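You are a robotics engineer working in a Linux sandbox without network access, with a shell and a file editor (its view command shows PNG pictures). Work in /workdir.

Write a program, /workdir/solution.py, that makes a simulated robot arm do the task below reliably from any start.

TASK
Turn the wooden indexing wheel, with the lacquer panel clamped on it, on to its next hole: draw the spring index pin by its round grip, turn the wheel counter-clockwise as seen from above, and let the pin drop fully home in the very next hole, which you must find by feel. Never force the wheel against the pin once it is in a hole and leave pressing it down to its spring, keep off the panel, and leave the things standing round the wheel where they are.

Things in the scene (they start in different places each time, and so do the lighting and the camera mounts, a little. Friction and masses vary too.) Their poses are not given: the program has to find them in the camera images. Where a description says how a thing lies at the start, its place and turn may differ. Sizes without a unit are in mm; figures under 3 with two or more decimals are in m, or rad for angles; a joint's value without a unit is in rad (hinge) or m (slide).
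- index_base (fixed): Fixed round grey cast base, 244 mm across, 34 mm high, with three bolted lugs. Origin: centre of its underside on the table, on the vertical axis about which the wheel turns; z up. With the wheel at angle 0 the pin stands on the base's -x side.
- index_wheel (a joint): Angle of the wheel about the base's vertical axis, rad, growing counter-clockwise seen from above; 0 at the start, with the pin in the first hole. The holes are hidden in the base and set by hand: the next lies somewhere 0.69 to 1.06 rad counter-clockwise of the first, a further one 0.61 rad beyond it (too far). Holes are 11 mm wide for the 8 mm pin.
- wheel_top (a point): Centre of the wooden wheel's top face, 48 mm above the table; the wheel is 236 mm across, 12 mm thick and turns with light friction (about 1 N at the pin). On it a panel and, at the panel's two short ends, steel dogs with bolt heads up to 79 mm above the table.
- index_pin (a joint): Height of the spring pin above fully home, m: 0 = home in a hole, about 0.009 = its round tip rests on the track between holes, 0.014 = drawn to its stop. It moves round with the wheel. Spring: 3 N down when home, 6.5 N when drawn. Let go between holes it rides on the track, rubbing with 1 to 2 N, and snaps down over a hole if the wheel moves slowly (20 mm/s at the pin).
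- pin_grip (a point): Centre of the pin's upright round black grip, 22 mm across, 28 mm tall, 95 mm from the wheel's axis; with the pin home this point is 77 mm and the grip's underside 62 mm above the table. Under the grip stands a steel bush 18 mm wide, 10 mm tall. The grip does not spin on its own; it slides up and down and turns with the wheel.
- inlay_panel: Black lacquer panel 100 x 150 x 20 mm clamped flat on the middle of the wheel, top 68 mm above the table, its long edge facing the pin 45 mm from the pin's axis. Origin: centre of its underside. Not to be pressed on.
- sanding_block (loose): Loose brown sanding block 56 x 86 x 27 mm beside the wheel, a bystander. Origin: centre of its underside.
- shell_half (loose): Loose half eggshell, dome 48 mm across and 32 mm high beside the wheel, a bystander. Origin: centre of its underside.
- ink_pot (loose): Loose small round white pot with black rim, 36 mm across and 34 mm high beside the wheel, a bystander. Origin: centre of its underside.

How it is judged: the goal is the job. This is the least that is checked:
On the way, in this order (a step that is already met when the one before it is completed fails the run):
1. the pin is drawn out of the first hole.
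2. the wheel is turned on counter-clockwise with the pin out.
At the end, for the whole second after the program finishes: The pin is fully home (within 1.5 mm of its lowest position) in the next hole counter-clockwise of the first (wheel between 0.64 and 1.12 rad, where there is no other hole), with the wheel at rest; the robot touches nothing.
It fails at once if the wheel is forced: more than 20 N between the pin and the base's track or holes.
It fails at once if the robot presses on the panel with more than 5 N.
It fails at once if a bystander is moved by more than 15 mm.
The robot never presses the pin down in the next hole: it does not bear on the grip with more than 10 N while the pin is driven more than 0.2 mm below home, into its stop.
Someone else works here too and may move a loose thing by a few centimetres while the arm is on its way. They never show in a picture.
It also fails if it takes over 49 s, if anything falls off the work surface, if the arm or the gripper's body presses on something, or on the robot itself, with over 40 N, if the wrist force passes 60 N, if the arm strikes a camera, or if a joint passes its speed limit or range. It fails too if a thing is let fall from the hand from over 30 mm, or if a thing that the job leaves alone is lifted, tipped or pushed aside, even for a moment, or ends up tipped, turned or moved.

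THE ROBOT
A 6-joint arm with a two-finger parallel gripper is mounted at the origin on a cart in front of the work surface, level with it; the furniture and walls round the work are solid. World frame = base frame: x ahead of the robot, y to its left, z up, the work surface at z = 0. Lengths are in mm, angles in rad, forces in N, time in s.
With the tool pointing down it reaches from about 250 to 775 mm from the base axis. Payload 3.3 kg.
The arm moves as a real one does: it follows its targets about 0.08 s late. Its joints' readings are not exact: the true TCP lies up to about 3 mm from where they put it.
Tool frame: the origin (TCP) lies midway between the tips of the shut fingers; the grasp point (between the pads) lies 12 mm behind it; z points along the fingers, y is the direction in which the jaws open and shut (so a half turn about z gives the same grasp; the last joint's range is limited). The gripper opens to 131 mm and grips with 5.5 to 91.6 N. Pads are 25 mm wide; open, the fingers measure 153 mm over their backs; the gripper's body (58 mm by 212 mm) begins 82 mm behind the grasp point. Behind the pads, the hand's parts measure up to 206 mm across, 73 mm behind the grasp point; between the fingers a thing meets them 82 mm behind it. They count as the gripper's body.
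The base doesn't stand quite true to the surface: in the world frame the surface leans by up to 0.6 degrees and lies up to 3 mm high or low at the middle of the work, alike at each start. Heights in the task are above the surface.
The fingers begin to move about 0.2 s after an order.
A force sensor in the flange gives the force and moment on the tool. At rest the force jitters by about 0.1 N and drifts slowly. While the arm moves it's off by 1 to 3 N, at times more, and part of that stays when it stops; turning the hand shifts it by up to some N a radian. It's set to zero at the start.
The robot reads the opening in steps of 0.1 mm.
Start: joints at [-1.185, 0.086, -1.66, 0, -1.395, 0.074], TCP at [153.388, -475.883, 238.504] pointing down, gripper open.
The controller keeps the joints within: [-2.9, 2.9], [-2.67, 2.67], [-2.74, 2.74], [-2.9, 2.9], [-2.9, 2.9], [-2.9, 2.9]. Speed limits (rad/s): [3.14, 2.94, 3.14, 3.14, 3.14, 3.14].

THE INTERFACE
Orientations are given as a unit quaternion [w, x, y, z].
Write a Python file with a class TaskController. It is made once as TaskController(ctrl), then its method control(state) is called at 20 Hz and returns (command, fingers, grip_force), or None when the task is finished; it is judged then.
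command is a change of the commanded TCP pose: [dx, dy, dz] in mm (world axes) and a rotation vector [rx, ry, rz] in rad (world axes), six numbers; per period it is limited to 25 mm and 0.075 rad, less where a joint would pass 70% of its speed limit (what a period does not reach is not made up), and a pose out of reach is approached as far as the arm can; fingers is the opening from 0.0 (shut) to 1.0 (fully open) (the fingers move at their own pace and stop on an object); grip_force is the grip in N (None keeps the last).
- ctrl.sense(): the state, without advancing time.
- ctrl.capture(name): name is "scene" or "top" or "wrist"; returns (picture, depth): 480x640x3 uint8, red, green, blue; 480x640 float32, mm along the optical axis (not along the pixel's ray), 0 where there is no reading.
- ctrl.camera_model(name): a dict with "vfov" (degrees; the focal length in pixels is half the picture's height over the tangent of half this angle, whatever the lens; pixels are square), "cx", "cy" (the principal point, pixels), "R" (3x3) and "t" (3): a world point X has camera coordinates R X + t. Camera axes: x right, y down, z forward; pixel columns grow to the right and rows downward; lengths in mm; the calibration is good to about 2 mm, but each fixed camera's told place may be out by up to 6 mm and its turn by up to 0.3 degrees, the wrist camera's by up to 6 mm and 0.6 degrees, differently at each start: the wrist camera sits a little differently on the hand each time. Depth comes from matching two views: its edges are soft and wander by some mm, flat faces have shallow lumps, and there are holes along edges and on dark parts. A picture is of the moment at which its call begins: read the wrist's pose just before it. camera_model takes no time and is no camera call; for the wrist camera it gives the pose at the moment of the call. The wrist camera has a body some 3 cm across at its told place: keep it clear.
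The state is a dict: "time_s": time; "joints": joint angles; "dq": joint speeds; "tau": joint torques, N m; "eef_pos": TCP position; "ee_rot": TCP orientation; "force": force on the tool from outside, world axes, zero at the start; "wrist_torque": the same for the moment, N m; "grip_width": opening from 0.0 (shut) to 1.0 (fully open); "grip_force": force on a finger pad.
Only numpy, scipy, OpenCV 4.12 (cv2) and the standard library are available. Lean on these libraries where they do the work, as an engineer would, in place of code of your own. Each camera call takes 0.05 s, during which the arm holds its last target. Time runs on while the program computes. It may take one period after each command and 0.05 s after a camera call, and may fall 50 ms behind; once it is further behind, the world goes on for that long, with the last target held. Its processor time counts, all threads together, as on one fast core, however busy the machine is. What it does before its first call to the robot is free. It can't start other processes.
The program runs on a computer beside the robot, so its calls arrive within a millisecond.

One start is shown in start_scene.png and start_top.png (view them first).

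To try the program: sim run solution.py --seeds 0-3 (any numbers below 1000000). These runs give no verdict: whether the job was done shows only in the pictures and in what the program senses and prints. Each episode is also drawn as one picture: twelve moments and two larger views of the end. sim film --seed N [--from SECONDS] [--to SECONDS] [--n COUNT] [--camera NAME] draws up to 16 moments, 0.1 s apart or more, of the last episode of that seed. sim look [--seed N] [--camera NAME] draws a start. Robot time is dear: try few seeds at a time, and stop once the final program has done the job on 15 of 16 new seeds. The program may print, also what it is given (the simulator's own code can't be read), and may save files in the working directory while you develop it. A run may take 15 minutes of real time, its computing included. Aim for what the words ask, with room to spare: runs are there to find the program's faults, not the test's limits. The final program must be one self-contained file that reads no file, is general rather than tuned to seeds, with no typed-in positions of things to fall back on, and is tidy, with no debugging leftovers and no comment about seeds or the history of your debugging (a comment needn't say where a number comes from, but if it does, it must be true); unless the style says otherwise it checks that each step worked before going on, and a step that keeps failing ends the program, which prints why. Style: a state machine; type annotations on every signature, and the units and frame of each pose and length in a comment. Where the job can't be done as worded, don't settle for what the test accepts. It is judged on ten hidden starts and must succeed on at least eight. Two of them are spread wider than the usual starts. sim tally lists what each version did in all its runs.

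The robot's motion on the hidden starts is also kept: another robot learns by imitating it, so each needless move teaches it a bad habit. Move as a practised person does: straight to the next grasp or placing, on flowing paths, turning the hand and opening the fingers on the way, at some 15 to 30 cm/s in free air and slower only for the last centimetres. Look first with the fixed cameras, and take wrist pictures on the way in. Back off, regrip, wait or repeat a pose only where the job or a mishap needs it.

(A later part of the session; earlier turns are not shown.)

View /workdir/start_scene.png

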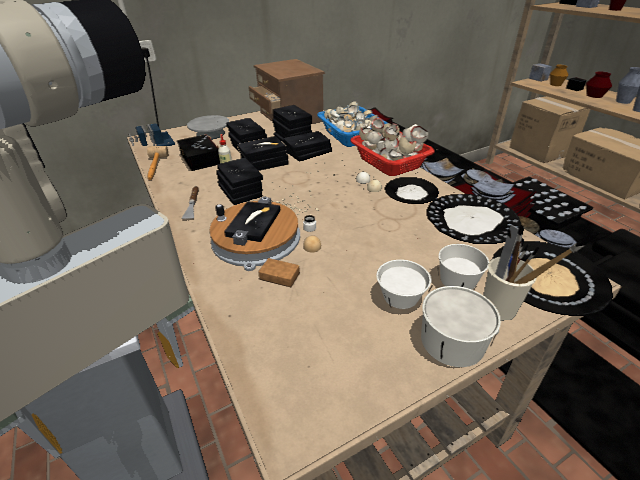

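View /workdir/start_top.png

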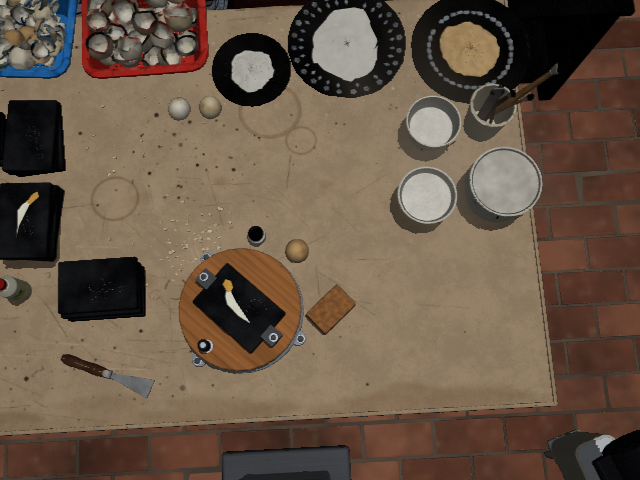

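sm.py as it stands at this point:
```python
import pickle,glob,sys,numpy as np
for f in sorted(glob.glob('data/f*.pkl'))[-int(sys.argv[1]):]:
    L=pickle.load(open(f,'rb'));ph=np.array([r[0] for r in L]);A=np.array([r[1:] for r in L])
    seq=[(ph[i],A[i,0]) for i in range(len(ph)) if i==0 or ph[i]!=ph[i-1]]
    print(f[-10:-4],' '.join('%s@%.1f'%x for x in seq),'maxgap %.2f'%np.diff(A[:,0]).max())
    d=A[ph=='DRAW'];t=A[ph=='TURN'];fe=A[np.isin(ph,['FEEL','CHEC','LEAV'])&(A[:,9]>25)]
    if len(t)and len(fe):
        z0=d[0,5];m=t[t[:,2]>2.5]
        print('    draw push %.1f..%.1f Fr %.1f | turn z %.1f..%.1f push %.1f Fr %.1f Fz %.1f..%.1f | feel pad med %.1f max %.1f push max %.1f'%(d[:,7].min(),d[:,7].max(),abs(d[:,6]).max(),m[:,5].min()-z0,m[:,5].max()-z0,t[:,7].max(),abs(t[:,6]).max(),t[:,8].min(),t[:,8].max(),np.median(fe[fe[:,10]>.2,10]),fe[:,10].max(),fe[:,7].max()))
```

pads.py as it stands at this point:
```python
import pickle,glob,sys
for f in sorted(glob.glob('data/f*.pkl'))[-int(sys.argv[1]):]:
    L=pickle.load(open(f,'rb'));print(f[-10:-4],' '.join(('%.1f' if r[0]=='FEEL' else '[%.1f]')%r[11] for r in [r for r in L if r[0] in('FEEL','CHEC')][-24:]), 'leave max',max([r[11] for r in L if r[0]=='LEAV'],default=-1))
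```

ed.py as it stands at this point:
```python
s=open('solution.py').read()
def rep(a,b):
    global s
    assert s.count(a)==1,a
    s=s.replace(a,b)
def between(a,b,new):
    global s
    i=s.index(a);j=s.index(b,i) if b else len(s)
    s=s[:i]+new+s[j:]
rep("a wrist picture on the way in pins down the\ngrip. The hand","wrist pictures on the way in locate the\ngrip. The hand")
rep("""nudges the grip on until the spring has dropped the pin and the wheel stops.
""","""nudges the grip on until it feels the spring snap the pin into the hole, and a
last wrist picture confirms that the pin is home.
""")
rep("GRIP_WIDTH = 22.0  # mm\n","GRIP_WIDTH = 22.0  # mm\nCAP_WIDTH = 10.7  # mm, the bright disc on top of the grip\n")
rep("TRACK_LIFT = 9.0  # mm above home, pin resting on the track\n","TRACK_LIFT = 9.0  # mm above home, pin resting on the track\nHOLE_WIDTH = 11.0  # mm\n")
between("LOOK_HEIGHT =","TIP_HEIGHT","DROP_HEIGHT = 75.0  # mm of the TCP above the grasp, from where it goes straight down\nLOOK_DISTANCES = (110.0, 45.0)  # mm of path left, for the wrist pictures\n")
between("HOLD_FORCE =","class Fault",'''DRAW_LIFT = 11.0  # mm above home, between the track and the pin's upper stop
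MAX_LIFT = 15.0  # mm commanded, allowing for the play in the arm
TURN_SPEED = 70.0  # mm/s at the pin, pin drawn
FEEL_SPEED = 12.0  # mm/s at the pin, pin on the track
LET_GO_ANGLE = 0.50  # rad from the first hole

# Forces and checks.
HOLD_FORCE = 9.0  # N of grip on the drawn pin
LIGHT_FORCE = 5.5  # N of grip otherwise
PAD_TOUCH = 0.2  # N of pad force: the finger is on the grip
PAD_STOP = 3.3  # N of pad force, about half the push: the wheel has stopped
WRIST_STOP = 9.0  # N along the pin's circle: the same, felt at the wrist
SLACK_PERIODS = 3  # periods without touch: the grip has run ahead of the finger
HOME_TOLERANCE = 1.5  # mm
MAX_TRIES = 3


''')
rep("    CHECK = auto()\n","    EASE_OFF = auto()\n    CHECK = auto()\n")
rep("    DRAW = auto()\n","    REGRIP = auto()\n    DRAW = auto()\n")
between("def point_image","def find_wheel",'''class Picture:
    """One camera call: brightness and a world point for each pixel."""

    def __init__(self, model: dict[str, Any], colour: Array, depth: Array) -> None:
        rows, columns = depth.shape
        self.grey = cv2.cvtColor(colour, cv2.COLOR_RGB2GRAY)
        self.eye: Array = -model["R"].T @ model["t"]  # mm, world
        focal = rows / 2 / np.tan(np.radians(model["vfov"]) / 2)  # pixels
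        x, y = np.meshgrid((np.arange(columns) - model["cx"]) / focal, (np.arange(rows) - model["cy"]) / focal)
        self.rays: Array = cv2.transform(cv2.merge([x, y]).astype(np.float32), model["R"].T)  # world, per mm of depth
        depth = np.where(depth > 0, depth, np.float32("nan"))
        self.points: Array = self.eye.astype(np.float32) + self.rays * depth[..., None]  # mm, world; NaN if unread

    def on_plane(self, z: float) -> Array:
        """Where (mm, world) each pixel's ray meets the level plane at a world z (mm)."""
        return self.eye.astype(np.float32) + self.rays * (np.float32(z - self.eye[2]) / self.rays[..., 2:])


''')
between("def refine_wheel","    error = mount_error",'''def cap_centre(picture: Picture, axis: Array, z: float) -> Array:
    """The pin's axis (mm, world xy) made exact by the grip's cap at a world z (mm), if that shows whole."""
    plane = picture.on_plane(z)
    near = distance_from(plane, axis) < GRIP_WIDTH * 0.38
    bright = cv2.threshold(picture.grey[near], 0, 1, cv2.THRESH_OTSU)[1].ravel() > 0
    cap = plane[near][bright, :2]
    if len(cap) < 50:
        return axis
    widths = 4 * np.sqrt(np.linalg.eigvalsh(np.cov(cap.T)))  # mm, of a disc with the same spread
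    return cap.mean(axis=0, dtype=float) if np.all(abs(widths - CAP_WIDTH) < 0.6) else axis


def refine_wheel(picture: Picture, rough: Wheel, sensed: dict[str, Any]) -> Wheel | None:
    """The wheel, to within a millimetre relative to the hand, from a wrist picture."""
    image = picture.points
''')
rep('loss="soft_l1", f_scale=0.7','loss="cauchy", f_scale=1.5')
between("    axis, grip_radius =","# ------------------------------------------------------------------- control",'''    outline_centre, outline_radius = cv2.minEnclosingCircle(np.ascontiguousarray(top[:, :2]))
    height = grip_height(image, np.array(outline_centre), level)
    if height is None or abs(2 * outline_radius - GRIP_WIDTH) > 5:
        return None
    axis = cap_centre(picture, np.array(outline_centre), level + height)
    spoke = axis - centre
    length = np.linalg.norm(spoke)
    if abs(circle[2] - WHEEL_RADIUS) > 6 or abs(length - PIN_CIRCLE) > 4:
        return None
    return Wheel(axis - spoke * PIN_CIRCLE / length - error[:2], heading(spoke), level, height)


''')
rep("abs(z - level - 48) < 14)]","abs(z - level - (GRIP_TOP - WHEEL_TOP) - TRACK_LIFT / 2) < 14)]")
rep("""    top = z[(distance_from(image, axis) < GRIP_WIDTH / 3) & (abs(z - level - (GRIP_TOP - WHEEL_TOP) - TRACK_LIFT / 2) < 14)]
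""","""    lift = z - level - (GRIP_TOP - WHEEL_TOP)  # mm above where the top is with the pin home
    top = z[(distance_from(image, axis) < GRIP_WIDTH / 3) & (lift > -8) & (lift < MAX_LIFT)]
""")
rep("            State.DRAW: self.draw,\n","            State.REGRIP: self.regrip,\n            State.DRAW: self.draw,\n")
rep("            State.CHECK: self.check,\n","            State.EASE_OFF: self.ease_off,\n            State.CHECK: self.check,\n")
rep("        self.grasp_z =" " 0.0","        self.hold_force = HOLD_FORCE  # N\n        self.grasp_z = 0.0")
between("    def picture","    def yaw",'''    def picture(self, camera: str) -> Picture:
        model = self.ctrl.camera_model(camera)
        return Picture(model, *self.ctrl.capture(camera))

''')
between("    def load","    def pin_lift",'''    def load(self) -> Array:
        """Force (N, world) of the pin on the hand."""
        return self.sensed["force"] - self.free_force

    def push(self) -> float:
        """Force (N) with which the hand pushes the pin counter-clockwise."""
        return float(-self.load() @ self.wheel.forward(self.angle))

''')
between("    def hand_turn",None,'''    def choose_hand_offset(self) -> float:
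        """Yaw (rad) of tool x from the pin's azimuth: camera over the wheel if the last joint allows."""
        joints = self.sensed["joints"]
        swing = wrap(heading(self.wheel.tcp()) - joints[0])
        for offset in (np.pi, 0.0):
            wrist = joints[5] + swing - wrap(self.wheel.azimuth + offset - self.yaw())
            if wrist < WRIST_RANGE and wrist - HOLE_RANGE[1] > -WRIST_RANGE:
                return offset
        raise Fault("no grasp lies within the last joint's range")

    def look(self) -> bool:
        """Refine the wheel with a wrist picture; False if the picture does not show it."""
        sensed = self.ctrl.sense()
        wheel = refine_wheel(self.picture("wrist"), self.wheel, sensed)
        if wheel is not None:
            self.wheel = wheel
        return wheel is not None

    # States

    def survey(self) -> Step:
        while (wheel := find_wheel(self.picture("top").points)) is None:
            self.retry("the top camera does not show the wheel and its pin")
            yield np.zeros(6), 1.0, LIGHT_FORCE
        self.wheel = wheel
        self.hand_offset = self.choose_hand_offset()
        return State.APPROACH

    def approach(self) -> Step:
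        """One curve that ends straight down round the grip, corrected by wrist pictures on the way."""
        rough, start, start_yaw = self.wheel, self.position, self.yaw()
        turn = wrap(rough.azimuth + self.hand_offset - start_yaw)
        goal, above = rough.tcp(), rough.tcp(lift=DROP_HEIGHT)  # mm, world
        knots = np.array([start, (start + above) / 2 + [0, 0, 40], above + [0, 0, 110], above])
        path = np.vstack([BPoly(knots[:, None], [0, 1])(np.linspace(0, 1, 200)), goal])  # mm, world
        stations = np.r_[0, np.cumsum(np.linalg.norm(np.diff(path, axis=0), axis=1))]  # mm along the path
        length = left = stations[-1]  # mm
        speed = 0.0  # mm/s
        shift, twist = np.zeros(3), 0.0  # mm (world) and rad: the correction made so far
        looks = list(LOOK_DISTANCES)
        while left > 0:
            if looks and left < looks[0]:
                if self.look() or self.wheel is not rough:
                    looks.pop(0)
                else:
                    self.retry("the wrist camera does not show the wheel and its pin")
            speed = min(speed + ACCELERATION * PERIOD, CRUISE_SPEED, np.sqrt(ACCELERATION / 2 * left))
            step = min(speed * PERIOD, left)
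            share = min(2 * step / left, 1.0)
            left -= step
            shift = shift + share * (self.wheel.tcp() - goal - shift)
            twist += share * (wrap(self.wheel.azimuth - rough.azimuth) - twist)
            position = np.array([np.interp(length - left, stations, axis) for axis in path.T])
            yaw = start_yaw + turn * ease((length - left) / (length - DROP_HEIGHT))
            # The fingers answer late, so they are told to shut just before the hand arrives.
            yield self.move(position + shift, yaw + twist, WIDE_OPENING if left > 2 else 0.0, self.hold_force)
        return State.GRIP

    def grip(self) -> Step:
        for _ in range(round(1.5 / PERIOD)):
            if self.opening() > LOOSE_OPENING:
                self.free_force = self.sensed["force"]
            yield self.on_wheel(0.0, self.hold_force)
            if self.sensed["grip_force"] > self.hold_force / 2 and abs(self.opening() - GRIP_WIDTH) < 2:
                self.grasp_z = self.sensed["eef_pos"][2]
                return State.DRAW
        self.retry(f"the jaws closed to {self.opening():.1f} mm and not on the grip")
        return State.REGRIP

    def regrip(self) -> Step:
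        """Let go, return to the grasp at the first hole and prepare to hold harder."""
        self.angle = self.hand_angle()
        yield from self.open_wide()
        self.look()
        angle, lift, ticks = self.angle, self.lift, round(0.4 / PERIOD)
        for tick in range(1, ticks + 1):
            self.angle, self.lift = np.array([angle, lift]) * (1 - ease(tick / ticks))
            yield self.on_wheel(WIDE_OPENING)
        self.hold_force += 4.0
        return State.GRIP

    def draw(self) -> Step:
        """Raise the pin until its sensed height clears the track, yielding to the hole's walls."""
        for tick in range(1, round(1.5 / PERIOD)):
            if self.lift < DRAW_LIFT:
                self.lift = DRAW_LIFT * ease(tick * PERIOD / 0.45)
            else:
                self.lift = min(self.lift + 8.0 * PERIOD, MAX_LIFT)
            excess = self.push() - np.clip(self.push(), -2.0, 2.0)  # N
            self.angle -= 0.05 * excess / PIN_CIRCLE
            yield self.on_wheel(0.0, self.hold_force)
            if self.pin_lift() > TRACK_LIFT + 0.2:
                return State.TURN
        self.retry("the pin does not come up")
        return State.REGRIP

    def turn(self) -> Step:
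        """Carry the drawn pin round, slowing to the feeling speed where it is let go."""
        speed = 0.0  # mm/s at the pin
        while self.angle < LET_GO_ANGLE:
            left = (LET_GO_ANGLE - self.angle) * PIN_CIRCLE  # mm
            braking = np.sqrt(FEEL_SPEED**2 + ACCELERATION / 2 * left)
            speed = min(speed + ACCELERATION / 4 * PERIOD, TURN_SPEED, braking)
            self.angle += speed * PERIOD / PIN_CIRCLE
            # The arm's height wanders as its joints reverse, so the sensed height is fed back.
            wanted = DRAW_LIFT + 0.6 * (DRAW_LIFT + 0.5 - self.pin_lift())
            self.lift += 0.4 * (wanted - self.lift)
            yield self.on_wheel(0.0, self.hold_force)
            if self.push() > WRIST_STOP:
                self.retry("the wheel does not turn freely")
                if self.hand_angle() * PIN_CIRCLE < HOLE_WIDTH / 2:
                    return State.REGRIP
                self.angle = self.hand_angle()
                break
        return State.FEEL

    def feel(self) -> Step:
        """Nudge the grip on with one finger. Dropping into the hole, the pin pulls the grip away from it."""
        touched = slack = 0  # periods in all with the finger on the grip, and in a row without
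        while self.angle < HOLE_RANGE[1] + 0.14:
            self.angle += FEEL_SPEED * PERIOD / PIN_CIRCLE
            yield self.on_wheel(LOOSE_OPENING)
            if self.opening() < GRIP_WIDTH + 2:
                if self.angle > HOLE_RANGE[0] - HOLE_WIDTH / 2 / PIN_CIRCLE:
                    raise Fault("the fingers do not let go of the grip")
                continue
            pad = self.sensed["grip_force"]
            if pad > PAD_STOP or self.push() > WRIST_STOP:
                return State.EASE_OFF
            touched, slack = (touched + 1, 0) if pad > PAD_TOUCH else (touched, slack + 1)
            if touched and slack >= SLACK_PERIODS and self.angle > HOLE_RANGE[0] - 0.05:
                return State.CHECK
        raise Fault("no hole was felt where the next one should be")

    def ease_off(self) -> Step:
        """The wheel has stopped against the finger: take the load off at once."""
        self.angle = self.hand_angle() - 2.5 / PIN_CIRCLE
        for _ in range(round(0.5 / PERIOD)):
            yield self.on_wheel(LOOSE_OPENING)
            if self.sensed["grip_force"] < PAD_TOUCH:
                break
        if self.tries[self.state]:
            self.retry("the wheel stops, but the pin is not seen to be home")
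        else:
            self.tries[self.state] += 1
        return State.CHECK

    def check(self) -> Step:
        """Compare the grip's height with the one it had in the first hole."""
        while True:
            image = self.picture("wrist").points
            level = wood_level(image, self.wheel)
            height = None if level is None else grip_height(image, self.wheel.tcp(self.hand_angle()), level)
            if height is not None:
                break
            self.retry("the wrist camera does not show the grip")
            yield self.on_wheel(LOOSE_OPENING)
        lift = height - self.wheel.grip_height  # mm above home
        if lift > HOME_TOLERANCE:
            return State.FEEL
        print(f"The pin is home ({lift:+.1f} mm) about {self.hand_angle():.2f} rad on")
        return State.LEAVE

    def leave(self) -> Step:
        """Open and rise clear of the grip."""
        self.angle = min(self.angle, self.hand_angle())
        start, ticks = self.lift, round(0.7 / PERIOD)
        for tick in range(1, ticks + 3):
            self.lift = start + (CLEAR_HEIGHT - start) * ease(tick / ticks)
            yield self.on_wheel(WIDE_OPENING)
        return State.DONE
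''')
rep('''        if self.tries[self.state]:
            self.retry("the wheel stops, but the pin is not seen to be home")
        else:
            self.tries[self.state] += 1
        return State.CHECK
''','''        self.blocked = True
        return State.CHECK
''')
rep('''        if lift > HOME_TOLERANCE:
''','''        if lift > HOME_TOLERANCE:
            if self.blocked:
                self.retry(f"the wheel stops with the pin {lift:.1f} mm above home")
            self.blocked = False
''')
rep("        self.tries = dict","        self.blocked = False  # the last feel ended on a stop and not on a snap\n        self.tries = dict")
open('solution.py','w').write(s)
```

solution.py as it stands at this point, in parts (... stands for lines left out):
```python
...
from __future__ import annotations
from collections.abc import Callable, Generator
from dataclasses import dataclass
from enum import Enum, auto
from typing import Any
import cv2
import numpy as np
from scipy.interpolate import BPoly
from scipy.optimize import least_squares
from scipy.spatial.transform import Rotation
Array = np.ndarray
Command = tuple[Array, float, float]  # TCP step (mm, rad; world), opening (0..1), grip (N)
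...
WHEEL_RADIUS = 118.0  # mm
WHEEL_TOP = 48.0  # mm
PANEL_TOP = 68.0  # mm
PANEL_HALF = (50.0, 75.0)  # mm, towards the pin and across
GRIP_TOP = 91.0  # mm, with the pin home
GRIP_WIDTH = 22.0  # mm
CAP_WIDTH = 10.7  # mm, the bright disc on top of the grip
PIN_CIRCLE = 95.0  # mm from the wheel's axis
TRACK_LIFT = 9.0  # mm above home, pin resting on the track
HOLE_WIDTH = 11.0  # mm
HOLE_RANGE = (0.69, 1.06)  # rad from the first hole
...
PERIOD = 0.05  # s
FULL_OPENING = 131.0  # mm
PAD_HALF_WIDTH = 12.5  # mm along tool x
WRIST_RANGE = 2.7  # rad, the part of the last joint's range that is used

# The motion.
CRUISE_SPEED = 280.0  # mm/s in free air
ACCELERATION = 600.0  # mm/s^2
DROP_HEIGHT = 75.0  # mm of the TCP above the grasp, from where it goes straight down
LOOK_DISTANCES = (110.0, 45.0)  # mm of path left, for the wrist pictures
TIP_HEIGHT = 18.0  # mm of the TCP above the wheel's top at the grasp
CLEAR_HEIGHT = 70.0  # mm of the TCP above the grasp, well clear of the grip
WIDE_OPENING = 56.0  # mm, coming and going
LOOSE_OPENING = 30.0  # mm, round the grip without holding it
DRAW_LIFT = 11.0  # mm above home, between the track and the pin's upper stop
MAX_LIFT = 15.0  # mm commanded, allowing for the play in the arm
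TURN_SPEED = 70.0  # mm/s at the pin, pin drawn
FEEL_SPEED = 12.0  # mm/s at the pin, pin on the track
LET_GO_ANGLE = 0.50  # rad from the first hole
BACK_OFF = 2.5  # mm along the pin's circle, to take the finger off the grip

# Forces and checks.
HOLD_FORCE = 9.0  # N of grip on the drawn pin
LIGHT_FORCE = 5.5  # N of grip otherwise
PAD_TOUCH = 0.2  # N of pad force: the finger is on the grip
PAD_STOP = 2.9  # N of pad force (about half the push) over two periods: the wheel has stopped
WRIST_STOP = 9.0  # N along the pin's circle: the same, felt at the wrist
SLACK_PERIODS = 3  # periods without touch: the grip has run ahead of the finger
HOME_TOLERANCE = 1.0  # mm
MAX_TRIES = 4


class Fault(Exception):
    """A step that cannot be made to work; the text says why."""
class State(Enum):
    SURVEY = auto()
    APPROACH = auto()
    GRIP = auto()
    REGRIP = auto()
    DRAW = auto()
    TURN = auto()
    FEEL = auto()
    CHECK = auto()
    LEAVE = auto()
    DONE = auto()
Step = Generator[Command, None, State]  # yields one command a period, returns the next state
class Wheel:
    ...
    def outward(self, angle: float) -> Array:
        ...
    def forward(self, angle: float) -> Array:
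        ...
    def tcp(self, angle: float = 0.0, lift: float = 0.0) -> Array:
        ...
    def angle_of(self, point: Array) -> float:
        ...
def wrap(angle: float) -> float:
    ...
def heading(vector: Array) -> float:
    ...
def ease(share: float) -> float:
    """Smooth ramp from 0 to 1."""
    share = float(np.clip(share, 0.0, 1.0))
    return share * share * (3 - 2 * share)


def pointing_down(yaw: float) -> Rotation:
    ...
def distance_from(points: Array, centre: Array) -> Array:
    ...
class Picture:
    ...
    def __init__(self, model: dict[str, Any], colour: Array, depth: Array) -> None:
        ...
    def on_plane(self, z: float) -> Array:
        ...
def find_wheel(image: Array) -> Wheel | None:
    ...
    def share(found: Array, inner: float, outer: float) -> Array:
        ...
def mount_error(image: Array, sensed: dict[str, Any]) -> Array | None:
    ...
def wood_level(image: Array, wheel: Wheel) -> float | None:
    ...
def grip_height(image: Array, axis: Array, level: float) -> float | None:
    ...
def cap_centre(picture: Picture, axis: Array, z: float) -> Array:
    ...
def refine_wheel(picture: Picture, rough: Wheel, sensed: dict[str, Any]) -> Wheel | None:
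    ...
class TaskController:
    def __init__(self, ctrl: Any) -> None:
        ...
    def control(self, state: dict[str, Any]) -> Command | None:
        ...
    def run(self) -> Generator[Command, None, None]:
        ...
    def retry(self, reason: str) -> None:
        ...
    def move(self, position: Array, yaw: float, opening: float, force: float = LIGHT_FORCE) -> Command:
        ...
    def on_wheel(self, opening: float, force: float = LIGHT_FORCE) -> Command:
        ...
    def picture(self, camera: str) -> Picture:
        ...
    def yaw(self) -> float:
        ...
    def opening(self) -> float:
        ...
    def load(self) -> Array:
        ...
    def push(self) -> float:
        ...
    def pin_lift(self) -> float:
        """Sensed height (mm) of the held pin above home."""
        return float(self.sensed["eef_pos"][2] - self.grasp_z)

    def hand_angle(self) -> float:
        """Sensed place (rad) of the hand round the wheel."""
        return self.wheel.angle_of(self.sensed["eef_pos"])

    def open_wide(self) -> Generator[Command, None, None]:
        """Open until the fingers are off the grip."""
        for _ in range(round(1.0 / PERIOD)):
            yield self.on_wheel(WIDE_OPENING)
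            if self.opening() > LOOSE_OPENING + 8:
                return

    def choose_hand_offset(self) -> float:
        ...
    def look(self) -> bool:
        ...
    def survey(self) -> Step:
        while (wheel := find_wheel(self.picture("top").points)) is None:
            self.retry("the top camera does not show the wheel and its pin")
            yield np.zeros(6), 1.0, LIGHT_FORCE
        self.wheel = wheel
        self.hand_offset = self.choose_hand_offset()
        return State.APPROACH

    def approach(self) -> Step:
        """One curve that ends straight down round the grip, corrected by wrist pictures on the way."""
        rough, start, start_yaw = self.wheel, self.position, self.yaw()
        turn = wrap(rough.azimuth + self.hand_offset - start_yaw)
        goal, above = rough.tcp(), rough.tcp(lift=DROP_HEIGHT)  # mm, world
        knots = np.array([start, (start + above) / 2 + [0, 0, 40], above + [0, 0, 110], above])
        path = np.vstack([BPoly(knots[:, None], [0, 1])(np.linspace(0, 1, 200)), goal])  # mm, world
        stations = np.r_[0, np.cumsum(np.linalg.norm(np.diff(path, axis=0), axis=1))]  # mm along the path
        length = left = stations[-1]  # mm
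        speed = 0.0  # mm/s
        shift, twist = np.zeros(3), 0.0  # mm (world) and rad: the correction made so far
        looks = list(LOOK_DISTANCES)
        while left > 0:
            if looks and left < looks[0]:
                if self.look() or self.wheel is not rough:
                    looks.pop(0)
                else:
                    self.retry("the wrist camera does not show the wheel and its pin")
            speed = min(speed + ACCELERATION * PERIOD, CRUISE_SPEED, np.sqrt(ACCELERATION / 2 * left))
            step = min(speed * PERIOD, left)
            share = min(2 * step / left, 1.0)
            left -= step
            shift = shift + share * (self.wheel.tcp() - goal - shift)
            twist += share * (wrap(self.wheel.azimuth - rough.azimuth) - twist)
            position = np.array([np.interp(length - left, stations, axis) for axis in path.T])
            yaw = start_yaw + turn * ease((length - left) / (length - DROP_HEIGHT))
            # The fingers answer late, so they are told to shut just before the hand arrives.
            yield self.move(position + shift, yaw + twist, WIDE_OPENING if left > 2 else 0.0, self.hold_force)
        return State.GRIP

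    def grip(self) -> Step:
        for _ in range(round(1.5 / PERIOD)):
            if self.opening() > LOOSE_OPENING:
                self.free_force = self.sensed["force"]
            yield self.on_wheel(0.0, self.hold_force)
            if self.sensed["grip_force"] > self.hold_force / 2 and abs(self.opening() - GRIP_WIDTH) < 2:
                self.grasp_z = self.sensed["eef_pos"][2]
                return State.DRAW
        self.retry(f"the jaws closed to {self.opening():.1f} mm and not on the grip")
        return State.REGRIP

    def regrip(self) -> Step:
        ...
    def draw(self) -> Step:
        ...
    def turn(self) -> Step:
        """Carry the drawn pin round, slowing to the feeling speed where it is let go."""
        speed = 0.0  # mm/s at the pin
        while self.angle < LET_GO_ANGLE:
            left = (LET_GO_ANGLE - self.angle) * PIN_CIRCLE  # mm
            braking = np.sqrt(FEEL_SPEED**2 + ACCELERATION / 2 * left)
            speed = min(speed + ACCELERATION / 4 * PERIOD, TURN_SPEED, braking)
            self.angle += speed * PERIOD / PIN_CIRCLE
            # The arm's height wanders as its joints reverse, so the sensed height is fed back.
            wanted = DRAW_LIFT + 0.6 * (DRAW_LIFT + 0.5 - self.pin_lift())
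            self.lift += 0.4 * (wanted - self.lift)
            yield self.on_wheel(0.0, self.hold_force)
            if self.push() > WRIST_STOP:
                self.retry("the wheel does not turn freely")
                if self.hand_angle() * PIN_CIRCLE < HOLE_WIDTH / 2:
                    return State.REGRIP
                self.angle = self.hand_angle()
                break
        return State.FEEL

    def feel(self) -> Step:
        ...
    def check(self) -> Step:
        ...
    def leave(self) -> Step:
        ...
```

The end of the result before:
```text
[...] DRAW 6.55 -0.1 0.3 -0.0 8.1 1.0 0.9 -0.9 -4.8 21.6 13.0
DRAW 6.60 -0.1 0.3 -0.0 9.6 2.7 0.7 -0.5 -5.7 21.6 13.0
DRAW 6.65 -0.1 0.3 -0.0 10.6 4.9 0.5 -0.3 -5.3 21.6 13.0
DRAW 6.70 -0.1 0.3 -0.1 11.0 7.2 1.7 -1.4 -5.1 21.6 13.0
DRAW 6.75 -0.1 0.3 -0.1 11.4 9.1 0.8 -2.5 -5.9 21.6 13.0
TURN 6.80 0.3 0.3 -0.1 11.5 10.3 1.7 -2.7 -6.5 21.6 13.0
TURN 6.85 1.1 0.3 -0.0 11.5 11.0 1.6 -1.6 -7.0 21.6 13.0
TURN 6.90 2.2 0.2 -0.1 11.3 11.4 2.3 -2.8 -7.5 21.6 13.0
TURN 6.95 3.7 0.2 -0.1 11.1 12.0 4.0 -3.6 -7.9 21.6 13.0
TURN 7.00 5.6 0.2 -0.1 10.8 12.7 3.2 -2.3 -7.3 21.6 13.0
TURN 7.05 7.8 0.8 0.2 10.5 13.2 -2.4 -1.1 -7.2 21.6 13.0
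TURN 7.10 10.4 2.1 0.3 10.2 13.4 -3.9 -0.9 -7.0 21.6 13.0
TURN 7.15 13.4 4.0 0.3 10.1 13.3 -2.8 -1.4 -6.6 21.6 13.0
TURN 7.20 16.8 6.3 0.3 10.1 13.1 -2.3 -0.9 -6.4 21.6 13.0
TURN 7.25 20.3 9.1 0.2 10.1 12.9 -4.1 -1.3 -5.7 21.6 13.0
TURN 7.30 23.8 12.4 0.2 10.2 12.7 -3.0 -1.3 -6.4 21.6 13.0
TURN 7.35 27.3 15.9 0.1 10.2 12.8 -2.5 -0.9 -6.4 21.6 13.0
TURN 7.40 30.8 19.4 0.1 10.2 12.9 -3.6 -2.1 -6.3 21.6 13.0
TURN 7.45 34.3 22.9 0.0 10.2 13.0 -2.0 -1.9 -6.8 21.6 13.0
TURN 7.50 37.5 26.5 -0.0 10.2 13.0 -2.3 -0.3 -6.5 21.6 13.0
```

```bash
cd /workdir; cat > ed4.py <<'E'
exec(open('ed.py').read().split('rep("a wrist')[0])
rep("ACCELERATION = 600.0  # mm/s^2\n","ACCELERATION = 600.0  # mm/s^2\nYAW_SPEED = 1.3  # rad/s, below what one period's command may ask\n")
rep("SLACK_PERIODS =","BUMP_FORCE = 20.0  # N at the wrist on the way in: something has been hit\nSLACK_PERIODS =")
rep('''    """Smooth ramp from 0 to 1."""''','''    """Smooth ramp from 0 to 1, with a greatest slope of 1.5."""''')
rep("""        speed = 0.0  # mm/s
        shift,""","""        cruise = min(CRUISE_SPEED, YAW_SPEED * (length - DROP_HEIGHT) / (1.5 * max(abs(turn), 0.1)))  # mm/s
        speed = 0.0  # mm/s
        shift,""")
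rep("PERIOD, CRUISE_SPEED, np.sqrt","PERIOD, cruise, np.sqrt")
rep("""does not show the wheel and its pin")
            speed =""","""does not show the wheel and its pin")
            if np.linalg.norm(self.load()) > BUMP_FORCE:
                raise Fault("the hand has bumped into something")
            if left < LOOK_DISTANCES[-1] and not self.over_grip():
                raise Fault("the arm has not reached the place above the grip")
            speed =""")
rep("    def open_wide",'''    def over_grip(self) -> bool:
        """Whether the sensed pose lets the open fingers pass on both sides of the grip."""
        tool_x = Rotation.from_quat(self.sensed["ee_rot"], scalar_first=True).apply([1.0, 0.0, 0.0])
        askew = wrap(heading(tool_x) - self.wheel.azimuth - self.hand_offset)  # rad
        return bool(distance_from(self.sensed["eef_pos"], self.wheel.tcp()) < 12 and abs(askew) < 0.15)

    def open_wide''')
rep("""        self.retry(f"the jaws closed to {self.opening():.1f} mm and not on the grip")
        return State.REGRIP
""","""        raise Fault(f"the jaws closed to {self.opening():.1f} mm and not on the grip")
""")
open('solution.py','w').write(s)
E
python3 ed4.py; tail -n 8 devB.py > B.txt; (cat solution.py tail.py; sed -n '/^_B2/,$p' devB.py) > devB2.py
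sim run devB2.py --seeds 0-1 | grep -v 'drawn\|log '; python3 sm.py 2; python3 pads.py 2; sim run devB2.py --seeds 9 | grep -v 'drawn\|log '; cat solution.py
```

```text
seed 0: ran (13.6 s)
  peaks (forces smoothed over 0.04 s; joint_speed as a share of its limit): {'wrist_N': 11.29, 'joint_speed': 0.25}
  printed:
    cap [-0.13 -0.37] look True [565.93  34.16  69.12] 1.34 42.4
    cap [-0.16 -0.27] look True [566.63  33.91  69.29] 1.341 42.1
    CHECK: the pin stands 7.8 mm above home; trying again
    The pin is home (seen at -0.4 mm), about 0.99 rad on
seed 1: ran (12.9 s)
  peaks (forces smoothed over 0.04 s; joint_speed as a share of its limit): {'wrist_N': 10.36, 'joint_speed': 0.53}
  printed:
    cap [0.09 0.44] look True [424.7  -41.77  66.63] -2.545 42.3
    cap [ 0.24 -0.35] look True [424.37 -42.23  66.79] -2.546 42.1
    CHECK: the pin stands 8.1 mm above home; trying again
    CHECK: the pin stands 8.0 mm above home; trying again
    The pin is home (seen at -0.4 mm), about 0.82 rad on
2 run
596665 APPR@0.0 GRIP@4.3 DRAW@4.6 TURN@5.2 FEEL@6.2 CHEC@7.5 FEEL@8.3 CHEC@11.2 LEAV@11.4 DONE@12.3 maxgap 0.10
    draw push -2.5..6.7 Fr 3.9 | turn z 11.9..12.9 push 4.3 Fr 9.1 Fz -7.7..-5.7 | feel pad med 1.3 max 2.5 push max 7.3
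485072 APPR@0.0 GRIP@3.5 DRAW@3.7 TURN@4.4 FEEL@5.5 CHEC@6.7 FEEL@7.5 CHEC@8.2 FEEL@9.0 CHEC@10.4 LEAV@10.8 DONE@11.6 maxgap 0.10
    draw push -0.7..0.9 Fr 8.0 | turn z 10.5..11.2 push 1.5 Fr 7.3 Fz -7.6..-5.5 | feel pad med 1.0 max 3.8 push max 5.8
596665 1.9 1.8 1.7 1.6 1.5 1.0 1.5 1.3 1.0 0.9 1.1 1.1 1.3 1.4 1.3 0.7 0.1 0.1 [0.0] [0.0] [0.0] [0.0] [0.0] [0.0] leave max 0.0
485072 1.3 1.0 1.2 0.9 0.9 0.8 0.8 0.8 0.8 0.9 0.9 0.9 0.8 0.9 1.1 0.7 0.0 0.0 [0.0] [0.0] [0.0] [0.0] [0.0] [0.0] leave max 0.0
seed 9: ran (4.43 s, 0.07 s of it while the program computed)
  peaks (forces smoothed over 0.04 s; joint_speed as a share of its limit): {'wrist_N': 2.79, 'joint_speed': 0.61}
  printed:
    cap [0.79 0.4 ] look True [462.84  18.35  68.87] -3.079 42.1
    cap [0.47 2.4 ] look True [462.98  17.7   68.83] -3.077 42.2
    Stopped in APPROACH: the arm has not reached the place above the grip
1 run
"""Index the wooden wheel on to its next hole.

The top camera finds the wheel and wrist pictures on the way in locate the
grip. The hand draws the pin, carries it round to just short of the first place
where the hole can be and lets it down on the track. One loose finger then
nudges the grip on until it feels the spring snap the pin into the hole, and a
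last wrist picture confirms that the pin is home.

Units: mm, rad, N, s. Frames: "world" is the robot's base frame (z up), "tool"
has its origin at the TCP, z along the fingers and y along the jaws' travel.
"""
from __future__ import annotations

from collections.abc import Callable, Generator
from dataclasses import dataclass
from enum import Enum, auto
from typing import Any

import cv2
import numpy as np
from scipy.interpolate import BPoly
from scipy.optimize import least_squares
from scipy.spatial.transform import Rotation

Array = np.ndarray
Command = tuple[Array, float, float]  # TCP step (mm, rad; world), opening (0..1), grip (N)

# The wheel; heights are above the table.
WHEEL_RADIUS = 118.0  # mm
WHEEL_TOP = 48.0  # mm
PANEL_TOP = 68.0  # mm
PANEL_HALF = (50.0, 75.0)  # mm, towards the pin and across
GRIP_TOP = 91.0  # mm, with the pin home
GRIP_WIDTH = 22.0  # mm
CAP_WIDTH = 10.7  # mm, the bright disc on top of the grip
PIN_CIRCLE = 95.0  # mm from the wheel's axis
TRACK_LIFT = 9.0  # mm above home, pin resting on the track
HOLE_WIDTH = 11.0  # mm
HOLE_RANGE = (0.69, 1.06)  # rad from the first hole

# The robot.
PERIOD = 0.05  # s
FULL_OPENING = 131.0  # mm
PAD_HALF_WIDTH = 12.5  # mm along tool x
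WRIST_RANGE = 2.7  # rad, the part of the last joint's range that is used

# The motion.
CRUISE_SPEED = 280.0  # mm/s in free air
ACCELERATION = 600.0  # mm/s^2
YAW_SPEED = 1.3  # rad/s, below what one period's command may ask
DROP_HEIGHT = 75.0  # mm of the TCP above the grasp, from where it goes straight down
LOOK_DISTANCES = (110.0, 45.0)  # mm of path left, for the wrist pictures
TIP_HEIGHT = 18.0  # mm of the TCP above the wheel's top at the grasp
CLEAR_HEIGHT = 70.0  # mm of the TCP above the grasp, well clear of the grip
WIDE_OPENING = 56.0  # mm, coming and going
LOOSE_OPENING = 30.0  # mm, round the grip without holding it
DRAW_LIFT = 11.0  # mm above home, between the track and the pin's upper stop
MAX_LIFT = 15.0  # mm commanded, allowing for the play in the arm
TURN_SPEED = 70.0  # mm/s at the pin, pin drawn
FEEL_SPEED = 12.0  # mm/s at the pin, pin on the track
LET_GO_ANGLE = 0.50  # rad from the first hole
BACK_OFF = 2.5  # mm along the pin's circle, to take the finger off the grip

# Forces and checks.
HOLD_FORCE = 9.0  # N of grip on the drawn pin
LIGHT_FORCE = 5.5  # N of grip otherwise
PAD_TOUCH = 0.2  # N of pad force: the finger is on the grip
PAD_STOP = 2.9  # N of pad force (about half the push) over two periods: the wheel has stopped
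WRIST_STOP = 9.0  # N along the pin's circle: the same, felt at the wrist
BUMP_FORCE = 20.0  # N at the wrist on the way in: something has been hit
SLACK_PERIODS = 3  # periods without touch: the grip has run ahead of the finger
HOME_TOLERANCE = 1.0  # mm
MAX_TRIES = 4


class Fault(Exception):
    """A step that cannot be made to work; the text says why."""


class State(Enum):
    SURVEY = auto()
    APPROACH = auto()
    GRIP = auto()
    REGRIP = auto()
    DRAW = auto()
    TURN = auto()
    FEEL = auto()
    CHECK = auto()
    LEAVE = auto()
    DONE = auto()


Step = Generator[Command, None, State]  # yields one command a period, returns the next state


@dataclass
class Wheel:
    centre: Array  # mm, world xy of the axis
    azimuth: float  # rad, world direction from the axis to the first hole
    top: float  # mm, world z of the wooden face
    grip_height: float = GRIP_TOP - WHEEL_TOP  # mm of the grip's top above that face, pin home

    def outward(self, angle: float) -> Array:
        """World unit vector from the axis to the pin at a wheel angle (rad)."""
        return np.array([np.cos(self.azimuth + angle), np.sin(self.azimuth + angle), 0.0])

    def forward(self, angle: float) -> Array:
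        """World unit vector in which the pin moves counter-clockwise at a wheel angle (rad)."""
        return self.outward(angle + np.pi / 2)

    def tcp(self, angle: float = 0.0, lift: float = 0.0) -> Array:
        """TCP (mm, world) that holds the pin at a wheel angle (rad) and a lift (mm)."""
        return np.r_[self.centre, self.top + TIP_HEIGHT + lift] + PIN_CIRCLE * self.outward(angle)

    def angle_of(self, point: Array) -> float:
        """Wheel angle (rad) at which the pin is in line with a point (mm, world)."""
        return wrap(heading(point[:2] - self.centre) - self.azimuth)


def wrap(angle: float) -> float:
    return float((angle + np.pi) % (2 * np.pi) - np.pi)


def heading(vector: Array) -> float:
    return float(np.arctan2(vector[1], vector[0]))


def ease(share: float) -> float:
    """Smooth ramp from 0 to 1, with a greatest slope of 1.5."""
    share = float(np.clip(share, 0.0, 1.0))
    return share * share * (3 - 2 * share)


def pointing_down(yaw: float) -> Rotation:
    """World orientation of the tool pointing down, its x axis at a yaw (rad)."""
    return Rotation.from_euler("xz", [np.pi, yaw])


def distance_from(points: Array, centre: Array) -> Array:
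    """Horizontal distances (mm) of points from a centre, both in the world frame."""
    return np.hypot(points[..., 0] - centre[0], points[..., 1] - centre[1])


# ---------------------------------------------------------------- perception


class Picture:
    """One camera call: brightness and a world point for each pixel."""

    def __init__(self, model: dict[str, Any], colour: Array, depth: Array) -> None:
        rows, columns = depth.shape
        self.grey = cv2.cvtColor(colour, cv2.COLOR_RGB2GRAY)
        self.eye: Array = -model["R"].T @ model["t"]  # mm, world
        focal = rows / 2 / np.tan(np.radians(model["vfov"]) / 2)  # pixels
        x = ((np.arange(columns) - model["cx"]) / focal).astype(np.float32)
        y = ((np.arange(rows) - model["cy"]) / focal).astype(np.float32)
        self.rays: Array = cv2.transform(cv2.merge(np.meshgrid(x, y)), model["R"].T)  # world, per mm of depth
        depth = np.where(depth > 0, depth, np.float32("nan"))
        self.points: Array = self.eye.astype(np.float32) + self.rays * depth[..., None]  # mm, world; NaN if unread

    def on_plane(self, z: float) -> Array:
        """Where (mm, world) each pixel's ray meets the level plane at a world z (mm)."""
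        return self.eye.astype(np.float32) + self.rays * (np.float32(z - self.eye[2]) / self.rays[..., 2:])


def find_wheel(image: Array) -> Wheel | None:
    """The wheel, to a centimetre or so, in the top camera's points (mm, world)."""
    cell, reach = 4.0, 900.0  # mm: the height map's cell, and its extent from the robot's base
    corner = np.array([0.0, -reach])  # mm, world xy
    shape = (int(reach / cell), int(2 * reach / cell))
    points = image[np.isfinite(image[..., 2])]
    cells = np.floor((points[:, :2] - corner) / cell).astype(int)
    inside = np.all((cells >= 0) & (cells < shape), axis=1)
    heights = np.full(shape, np.nan, np.float32)  # mm, world z
    heights[tuple(cells[inside].T)] = points[inside, 2]

    steps = np.arange(-35, 36) * cell
    radius = np.hypot(*np.meshgrid(steps, steps))  # mm from the kernel's centre

    def share(found: Array, inner: float, outer: float) -> Array:
        ring = ((radius >= inner) & (radius < outer)).astype(np.float32)
        return cv2.filter2D(found.astype(np.float32), -1, ring / ring.sum(), borderType=cv2.BORDER_CONSTANT)

    # A ring at the wheel's height, with low ground round it and the panel in its middle.
    score = (
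        share(abs(heights - WHEEL_TOP) < 12, WHEEL_RADIUS - 18, WHEEL_RADIUS)
        * share(heights < WHEEL_TOP - 12, WHEEL_RADIUS, WHEEL_RADIUS + 18)
        * np.minimum(4 * share(abs(heights - PANEL_TOP) < 12, 0, PANEL_HALF[0]), 1)
    )
    if score.max() < 0.35:
        return None
    centre = corner + (np.array(np.unravel_index(score.argmax(), shape)) + 0.5) * cell

    # The panel's outline gives the pin's direction but for a half turn; the grip settles that.
    face = points[distance_from(points, centre) < WHEEL_RADIUS - 6]
    rise = face[:, 2] - np.median(face[distance_from(face, centre) > 100, 2])  # mm above the wood
    x, y = (face[:, :2] - centre).astype(np.float32).T[:, None, :]  # mm from the axis, world directions
    azimuths = np.radians(np.arange(0, 180, 2, dtype=np.float32))[:, None]
    along = x * np.cos(azimuths) + y * np.sin(azimuths)
    across = y * np.cos(azimuths) - x * np.sin(azimuths)
    on_panel = (abs(along) < PANEL_HALF[0]) & (abs(across) < PANEL_HALF[1])
    best = int(np.argmax((on_panel == (rise > (PANEL_TOP - WHEEL_TOP) / 2)).sum(axis=1)))
    bare = [
        np.count_nonzero((np.hypot(along[best] - side * PIN_CIRCLE, across[best]) < GRIP_WIDTH * 0.7) & (rise < 10))
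        for side in (1, -1)
    ]
    if min(bare) > 0.6 * max(bare):
        return None
    return Wheel(centre, float(azimuths[best, 0] + np.pi * np.argmin(bare)), WHEEL_TOP)


def mount_error(image: Array, sensed: dict[str, Any]) -> Array | None:
    """How far (mm, world) the wrist camera misplaces things, from where it sees the open fingers."""
    tool = Rotation.from_quat(sensed["ee_rot"], scalar_first=True)
    points = tool.apply(image[image[..., 2] > sensed["eef_pos"][2]] - sensed["eef_pos"], inverse=True)  # mm, tool
    half_gap = sensed["grip_width"] * FULL_OPENING / 2
    pads = points[(abs(points[:, 2] + 21) < 11) & (abs(points[:, 0]) < 30)]
    errors = []
    for side in (-1, 1):
        pad = pads[abs(side * pads[:, 1] - half_gap - 3) < 14]
        if len(pad) < 100:
            return None
        front = np.percentile(pad[:, 0], 90)
        inner_face = side * np.percentile(side * pad[pad[:, 0] < front - 4, 1], 30)
        errors.append([front - PAD_HALF_WIDTH, inner_face - side * half_gap, 0.0])
    return tool.apply(np.mean(errors, axis=0))


def wood_level(image: Array, wheel: Wheel) -> float | None:
    """World z (mm) at which the wrist camera sees the wooden face."""
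    z = image[..., 2]
    wood = z[(distance_from(image, wheel.centre) < WHEEL_RADIUS - 10) & (abs(z - wheel.top) < 12)]
    return float(np.median(wood)) if len(wood) > 1000 else None


def grip_height(image: Array, axis: Array, level: float) -> float | None:
    """Height (mm) of the grip's top above the wood's level, given the pin's axis (mm, world xy)."""
    z = image[..., 2]
    lift = z - level - (GRIP_TOP - WHEEL_TOP)  # mm above where the top is with the pin home
    top = z[(distance_from(image, axis) < GRIP_WIDTH / 3) & (lift > -8) & (lift < MAX_LIFT)]
    return float(np.median(top)) - level if len(top) > 40 else None


def cap_centre(picture: Picture, axis: Array, z: float) -> Array:
    """The pin's axis (mm, world xy) made exact by the grip's cap at a world z (mm), if that shows whole."""
    plane = picture.on_plane(z)
    near = distance_from(plane, axis) < GRIP_WIDTH * 0.38
    bright = cv2.threshold(picture.grey[near], 0, 1, cv2.THRESH_OTSU)[1].ravel() > 0
    cap = plane[near][bright, :2]
    if len(cap) < 50:
        return axis
    widths = 4 * np.sqrt(np.linalg.eigvalsh(np.cov(cap.T)))  # mm, of a disc with the same spread
    return cap.mean(axis=0, dtype=float) if np.all(abs(widths - CAP_WIDTH) < 0.6) else axis


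def refine_wheel(picture: Picture, rough: Wheel, sensed: dict[str, Any]) -> Wheel | None:
    """The wheel, to within a millimetre relative to the hand, from a wrist picture."""
    image = picture.points
    error = mount_error(image, sensed)
    level = wood_level(image, rough)
    if error is None or level is None:
        return None
    rise = image[..., 2] - level  # mm above the wood
    beside_drop = cv2.dilate((rise < -10).astype(np.uint8), np.ones((3, 3), np.uint8)) > 0
    rim = image[beside_drop & (abs(rise) < 10)]
    rim = rim[abs(distance_from(rim, rough.centre) - WHEEL_RADIUS) < 25].astype(float)
    if len(rim) < 200:
        return None
    circle = least_squares(
        lambda c: distance_from(rim, c) - c[2], [*rough.centre, WHEEL_RADIUS], loss="cauchy", f_scale=1.5
    ).x
    centre = circle[:2]

    top = image[abs(rise - rough.grip_height) < 6]
    top = top[distance_from(top, rough.tcp()) < 35]
    if len(top) < 100:
        return None
    top = top[distance_from(top, np.median(top, axis=0)) < GRIP_WIDTH * 0.7]
    outline_centre, outline_radius = cv2.minEnclosingCircle(np.ascontiguousarray(top[:, :2]))
    height = grip_height(image, np.array(outline_centre), level)
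    if height is None or abs(2 * outline_radius - GRIP_WIDTH) > 5:
        return None
    axis = cap_centre(picture, np.array(outline_centre), level + height)
    spoke = axis - centre
    length = np.linalg.norm(spoke)
    if abs(circle[2] - WHEEL_RADIUS) > 6 or abs(length - PIN_CIRCLE) > 4:
        return None
    return Wheel(axis - spoke * PIN_CIRCLE / length - error[:2], heading(spoke), level, height)


# ------------------------------------------------------------------- control


class TaskController:
    def __init__(self, ctrl: Any) -> None:
        cv2.setNumThreads(1)  # the images are small, and every thread's time counts
        self.ctrl = ctrl
        self.sensed: dict[str, Any] = ctrl.sense()
        self.position: Array = np.array(self.sensed["eef_pos"], float)  # mm, world: commanded TCP
        self.rotation = Rotation.from_quat(self.sensed["ee_rot"], scalar_first=True)  # world: commanded
        self.wheel: Wheel
        self.hand_offset = 0.0  # rad, from the pin's azimuth to the yaw of tool x
        self.angle = 0.0  # rad, commanded place of the hand round the wheel
        self.lift = 0.0  # mm, commanded height of the hand above the grasp
        self.hold_force = HOLD_FORCE  # N
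        self.grasp_z = 0.0  # mm, world: sensed TCP height with the pin held and home
        self.free_force = np.zeros(3)  # N, world: the sensor's reading with nothing touched
        self.tries = dict.fromkeys(State, 0)
        self.state = State.SURVEY
        self.commands = self.run()

    def control(self, state: dict[str, Any]) -> Command | None:
        self.sensed = state
        return next(self.commands, None)

    def run(self) -> Generator[Command, None, None]:
        steps: dict[State, Callable[[], Step]] = {
            State.SURVEY: self.survey,
            State.APPROACH: self.approach,
            State.GRIP: self.grip,
            State.REGRIP: self.regrip,
            State.DRAW: self.draw,
            State.TURN: self.turn,
            State.FEEL: self.feel,
            State.CHECK: self.check,
            State.LEAVE: self.leave,
        }
        try:
            while self.state is not State.DONE:
                self.state = yield from steps[self.state]()
        except Fault as fault:
            print(f"Stopped in {self.state.name}: {fault}")
            if self.state not in (State.SURVEY, State.APPROACH):
                yield from self.open_wide()
                yield from self.leave()

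    # Helpers

    def retry(self, reason: str) -> None:
        """Count a failure of the present state; too many end the program."""
        self.tries[self.state] += 1
        if self.tries[self.state] >= MAX_TRIES:
            raise Fault(reason)
        print(f"{self.state.name}: {reason}; trying again")

    def move(self, position: Array, yaw: float, opening: float, force: float = LIGHT_FORCE) -> Command:
        """Command to a TCP (mm, world) and yaw (rad), with an opening (mm) and a grip (N)."""
        rotation = pointing_down(yaw)
        step = np.r_[position - self.position, (rotation * self.rotation.inv()).as_rotvec()]
        self.position, self.rotation = position, rotation
        return step, opening / FULL_OPENING, force

    def on_wheel(self, opening: float, force: float = LIGHT_FORCE) -> Command:
        """Command to the present angle and lift, the jaws (opening in mm) along the pin's circle."""
        yaw = self.wheel.azimuth + self.angle + self.hand_offset
        return self.move(self.wheel.tcp(self.angle, self.lift), yaw, opening, force)

    def picture(self, camera: str) -> Picture:
        model = self.ctrl.camera_model(camera)
        return Picture(model, *self.ctrl.capture(camera))

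    def yaw(self) -> float:
        """Commanded world yaw (rad) of tool x."""
        return heading(self.rotation.apply([1.0, 0.0, 0.0]))

    def opening(self) -> float:
        """Sensed opening (mm)."""
        return self.sensed["grip_width"] * FULL_OPENING

    def load(self) -> Array:
        """Force (N, world) of the pin on the hand."""
        return self.sensed["force"] - self.free_force

    def push(self) -> float:
        """Force (N) with which the hand pushes the pin counter-clockwise."""
        return float(-self.load() @ self.wheel.forward(self.angle))

    def pin_lift(self) -> float:
        """Sensed height (mm) of the held pin above home."""
        return float(self.sensed["eef_pos"][2] - self.grasp_z)

    def hand_angle(self) -> float:
        """Sensed place (rad) of the hand round the wheel."""
        return self.wheel.angle_of(self.sensed["eef_pos"])

    def over_grip(self) -> bool:
        """Whether the sensed pose lets the open fingers pass on both sides of the grip."""
        tool_x = Rotation.from_quat(self.sensed["ee_rot"], scalar_first=True).apply([1.0, 0.0, 0.0])
        askew = wrap(heading(tool_x) - self.wheel.azimuth - self.hand_offset)  # rad
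        return bool(distance_from(self.sensed["eef_pos"], self.wheel.tcp()) < 12 and abs(askew) < 0.15)

    def open_wide(self) -> Generator[Command, None, None]:
        """Open until the fingers are off the grip."""
        for _ in range(round(1.0 / PERIOD)):
            yield self.on_wheel(WIDE_OPENING)
            if self.opening() > LOOSE_OPENING + 8:
                return

    def choose_hand_offset(self) -> float:
        """Yaw (rad) of tool x from the pin's azimuth: camera over the wheel if the last joint allows."""
        joints = self.sensed["joints"]
        swing = wrap(heading(self.wheel.tcp()) - joints[0])
        for offset in (np.pi, 0.0):
            wrist = joints[5] + swing - wrap(self.wheel.azimuth + offset - self.yaw())
            if wrist < WRIST_RANGE and wrist - HOLE_RANGE[1] > -WRIST_RANGE:
                return offset
        raise Fault("no grasp lies within the last joint's range")

    def look(self) -> bool:
        """Refine the wheel with a wrist picture; False if the picture does not show it."""
        sensed = self.ctrl.sense()
        wheel = refine_wheel(self.picture("wrist"), self.wheel, sensed)
        if wheel is not None:
            self.wheel = wheel
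        return wheel is not None

    # States

    def survey(self) -> Step:
        while (wheel := find_wheel(self.picture("top").points)) is None:
            self.retry("the top camera does not show the wheel and its pin")
            yield np.zeros(6), 1.0, LIGHT_FORCE
        self.wheel = wheel
        self.hand_offset = self.choose_hand_offset()
        return State.APPROACH

    def approach(self) -> Step:
        """One curve that ends straight down round the grip, corrected by wrist pictures on the way."""
        rough, start, start_yaw = self.wheel, self.position, self.yaw()
        turn = wrap(rough.azimuth + self.hand_offset - start_yaw)
        goal, above = rough.tcp(), rough.tcp(lift=DROP_HEIGHT)  # mm, world
        knots = np.array([start, (start + above) / 2 + [0, 0, 40], above + [0, 0, 110], above])
        path = np.vstack([BPoly(knots[:, None], [0, 1])(np.linspace(0, 1, 200)), goal])  # mm, world
        stations = np.r_[0, np.cumsum(np.linalg.norm(np.diff(path, axis=0), axis=1))]  # mm along the path
        length = left = stations[-1]  # mm
        cruise = min(CRUISE_SPEED, YAW_SPEED * (length - DROP_HEIGHT) / (1.5 * max(abs(turn), 0.1)))  # mm/s
        speed = 0.0  # mm/s
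        shift, twist = np.zeros(3), 0.0  # mm (world) and rad: the correction made so far
        looks = list(LOOK_DISTANCES)
        while left > 0:
            if looks and left < looks[0]:
                if self.look() or self.wheel is not rough:
                    looks.pop(0)
                else:
                    self.retry("the wrist camera does not show the wheel and its pin")
            if np.linalg.norm(self.load()) > BUMP_FORCE:
                raise Fault("the hand has bumped into something")
            if left < LOOK_DISTANCES[-1] and not self.over_grip():
                raise Fault("the arm has not reached the place above the grip")
            speed = min(speed + ACCELERATION * PERIOD, cruise, np.sqrt(ACCELERATION / 2 * left))
            step = min(speed * PERIOD, left)
            share = min(2 * step / left, 1.0)
            left -= step
            shift = shift + share * (self.wheel.tcp() - goal - shift)
            twist += share * (wrap(self.wheel.azimuth - rough.azimuth) - twist)
            position = np.array([np.interp(length - left, stations, axis) for axis in path.T])
            yaw = start_yaw + turn * ease((length - left) / (length - DROP_HEIGHT))
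            # The fingers answer late, so they are told to shut just before the hand arrives.
            yield self.move(position + shift, yaw + twist, WIDE_OPENING if left > 2 else 0.0, self.hold_force)
        return State.GRIP

    def grip(self) -> Step:
        for _ in range(round(1.5 / PERIOD)):
            if self.opening() > LOOSE_OPENING:
                self.free_force = self.sensed["force"]
            yield self.on_wheel(0.0, self.hold_force)
            if self.sensed["grip_force"] > self.hold_force / 2 and abs(self.opening() - GRIP_WIDTH) < 2:
                self.grasp_z = self.sensed["eef_pos"][2]
                return State.DRAW
        raise Fault(f"the jaws closed to {self.opening():.1f} mm and not on the grip")

    def regrip(self) -> Step:
        """Let go, return to the grasp at the first hole and prepare to hold harder."""
        self.angle = self.hand_angle()
        yield from self.open_wide()
        angle, lift, ticks = self.angle, self.lift, round(0.4 / PERIOD)
        for tick in range(1, ticks + 1):
            self.angle, self.lift = np.array([angle, lift]) * (1 - ease(tick / ticks))
            yield self.on_wheel(WIDE_OPENING)
        self.hold_force += 4.0
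        return State.GRIP

    def draw(self) -> Step:
        """Raise the pin until its sensed height clears the track, yielding to the hole's walls."""
        for tick in range(1, round(1.5 / PERIOD)):
            if self.lift < DRAW_LIFT:
                self.lift = DRAW_LIFT * ease(tick * PERIOD / 0.45)
            else:
                self.lift = min(self.lift + 8.0 * PERIOD, MAX_LIFT)
            excess = self.push() - np.clip(self.push(), -2.0, 2.0)  # N
            self.angle -= 0.05 * excess / PIN_CIRCLE
            yield self.on_wheel(0.0, self.hold_force)
            if self.pin_lift() > TRACK_LIFT + 0.2:
                return State.TURN
        self.retry("the pin does not come up")
        return State.REGRIP

    def turn(self) -> Step:
        """Carry the drawn pin round, slowing to the feeling speed where it is let go."""
        speed = 0.0  # mm/s at the pin
        while self.angle < LET_GO_ANGLE:
            left = (LET_GO_ANGLE - self.angle) * PIN_CIRCLE  # mm
            braking = np.sqrt(FEEL_SPEED**2 + ACCELERATION / 2 * left)
            speed = min(speed + ACCELERATION / 4 * PERIOD, TURN_SPEED, braking)
            self.angle += speed * PERIOD / PIN_CIRCLE
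            # The arm's height wanders as its joints reverse, so the sensed height is fed back.
            wanted = DRAW_LIFT + 0.6 * (DRAW_LIFT + 0.5 - self.pin_lift())
            self.lift += 0.4 * (wanted - self.lift)
            yield self.on_wheel(0.0, self.hold_force)
            if self.push() > WRIST_STOP:
                self.retry("the wheel does not turn freely")
                if self.hand_angle() * PIN_CIRCLE < HOLE_WIDTH / 2:
                    return State.REGRIP
                self.angle = self.hand_angle()
                break
        return State.FEEL

    def feel(self) -> Step:
        """Nudge the grip on with one finger. Dropping into the hole, the pin pulls the grip away from it."""
        touched, slack = False, 0  # the finger has met the grip; periods since it last did
        pad = 0.0  # N
        while self.angle < HOLE_RANGE[1] + 0.14:
            self.angle += FEEL_SPEED * PERIOD / PIN_CIRCLE
            yield self.on_wheel(LOOSE_OPENING)
            near_hole = self.angle > HOLE_RANGE[0] - HOLE_WIDTH / 2 / PIN_CIRCLE
            if self.opening() < GRIP_WIDTH + 2:
                if near_hole:
                    raise Fault("the fingers do not let go of the grip")
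                continue
            last_pad, pad = pad, self.sensed["grip_force"]
            touched, slack = (True, 0) if pad > PAD_TOUCH else (touched, slack + 1)
            if touched and near_hole and slack >= SLACK_PERIODS:
                self.angle = self.hand_angle()
                return State.CHECK
            if (pad + last_pad) / 2 > PAD_STOP or self.push() > WRIST_STOP:
                self.angle = self.hand_angle() - BACK_OFF / PIN_CIRCLE
                return State.CHECK
        raise Fault("no hole was felt where the next one should be")

    def check(self) -> Step:
        """Open while the spring seats the pin, then compare the grip's height with that in the first hole."""
        yield from self.open_wide()
        image = self.picture("wrist").points
        level = wood_level(image, self.wheel)
        height = None if level is None else grip_height(image, self.wheel.tcp(self.hand_angle()), level)
        if height is None:
            self.retry("the wrist camera does not show the grip")
            return State.CHECK
        lift = height - self.wheel.grip_height  # mm above home
        if lift < HOME_TOLERANCE:
            if self.hand_angle() < HOLE_RANGE[0] / 2:
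                raise Fault("the pin is still in the first hole")
            print(f"The pin is home (seen at {lift:+.1f} mm), about {self.hand_angle():.2f} rad on")
            return State.LEAVE
        self.retry(f"the pin stands {lift:.1f} mm above home")
        self.angle -= BACK_OFF / PIN_CIRCLE
        for _ in range(round(0.5 / PERIOD)):
            yield self.on_wheel(LOOSE_OPENING)
        return State.FEEL

    def leave(self) -> Step:
        """Rise clear of the grip."""
        start, ticks = self.lift, round(0.7 / PERIOD)
        for tick in range(1, ticks + 3):
            self.lift = start + (CLEAR_HEIGHT - start) * ease(tick / ticks)
            yield self.on_wheel(WIDE_OPENING)
        return State.DONE
```

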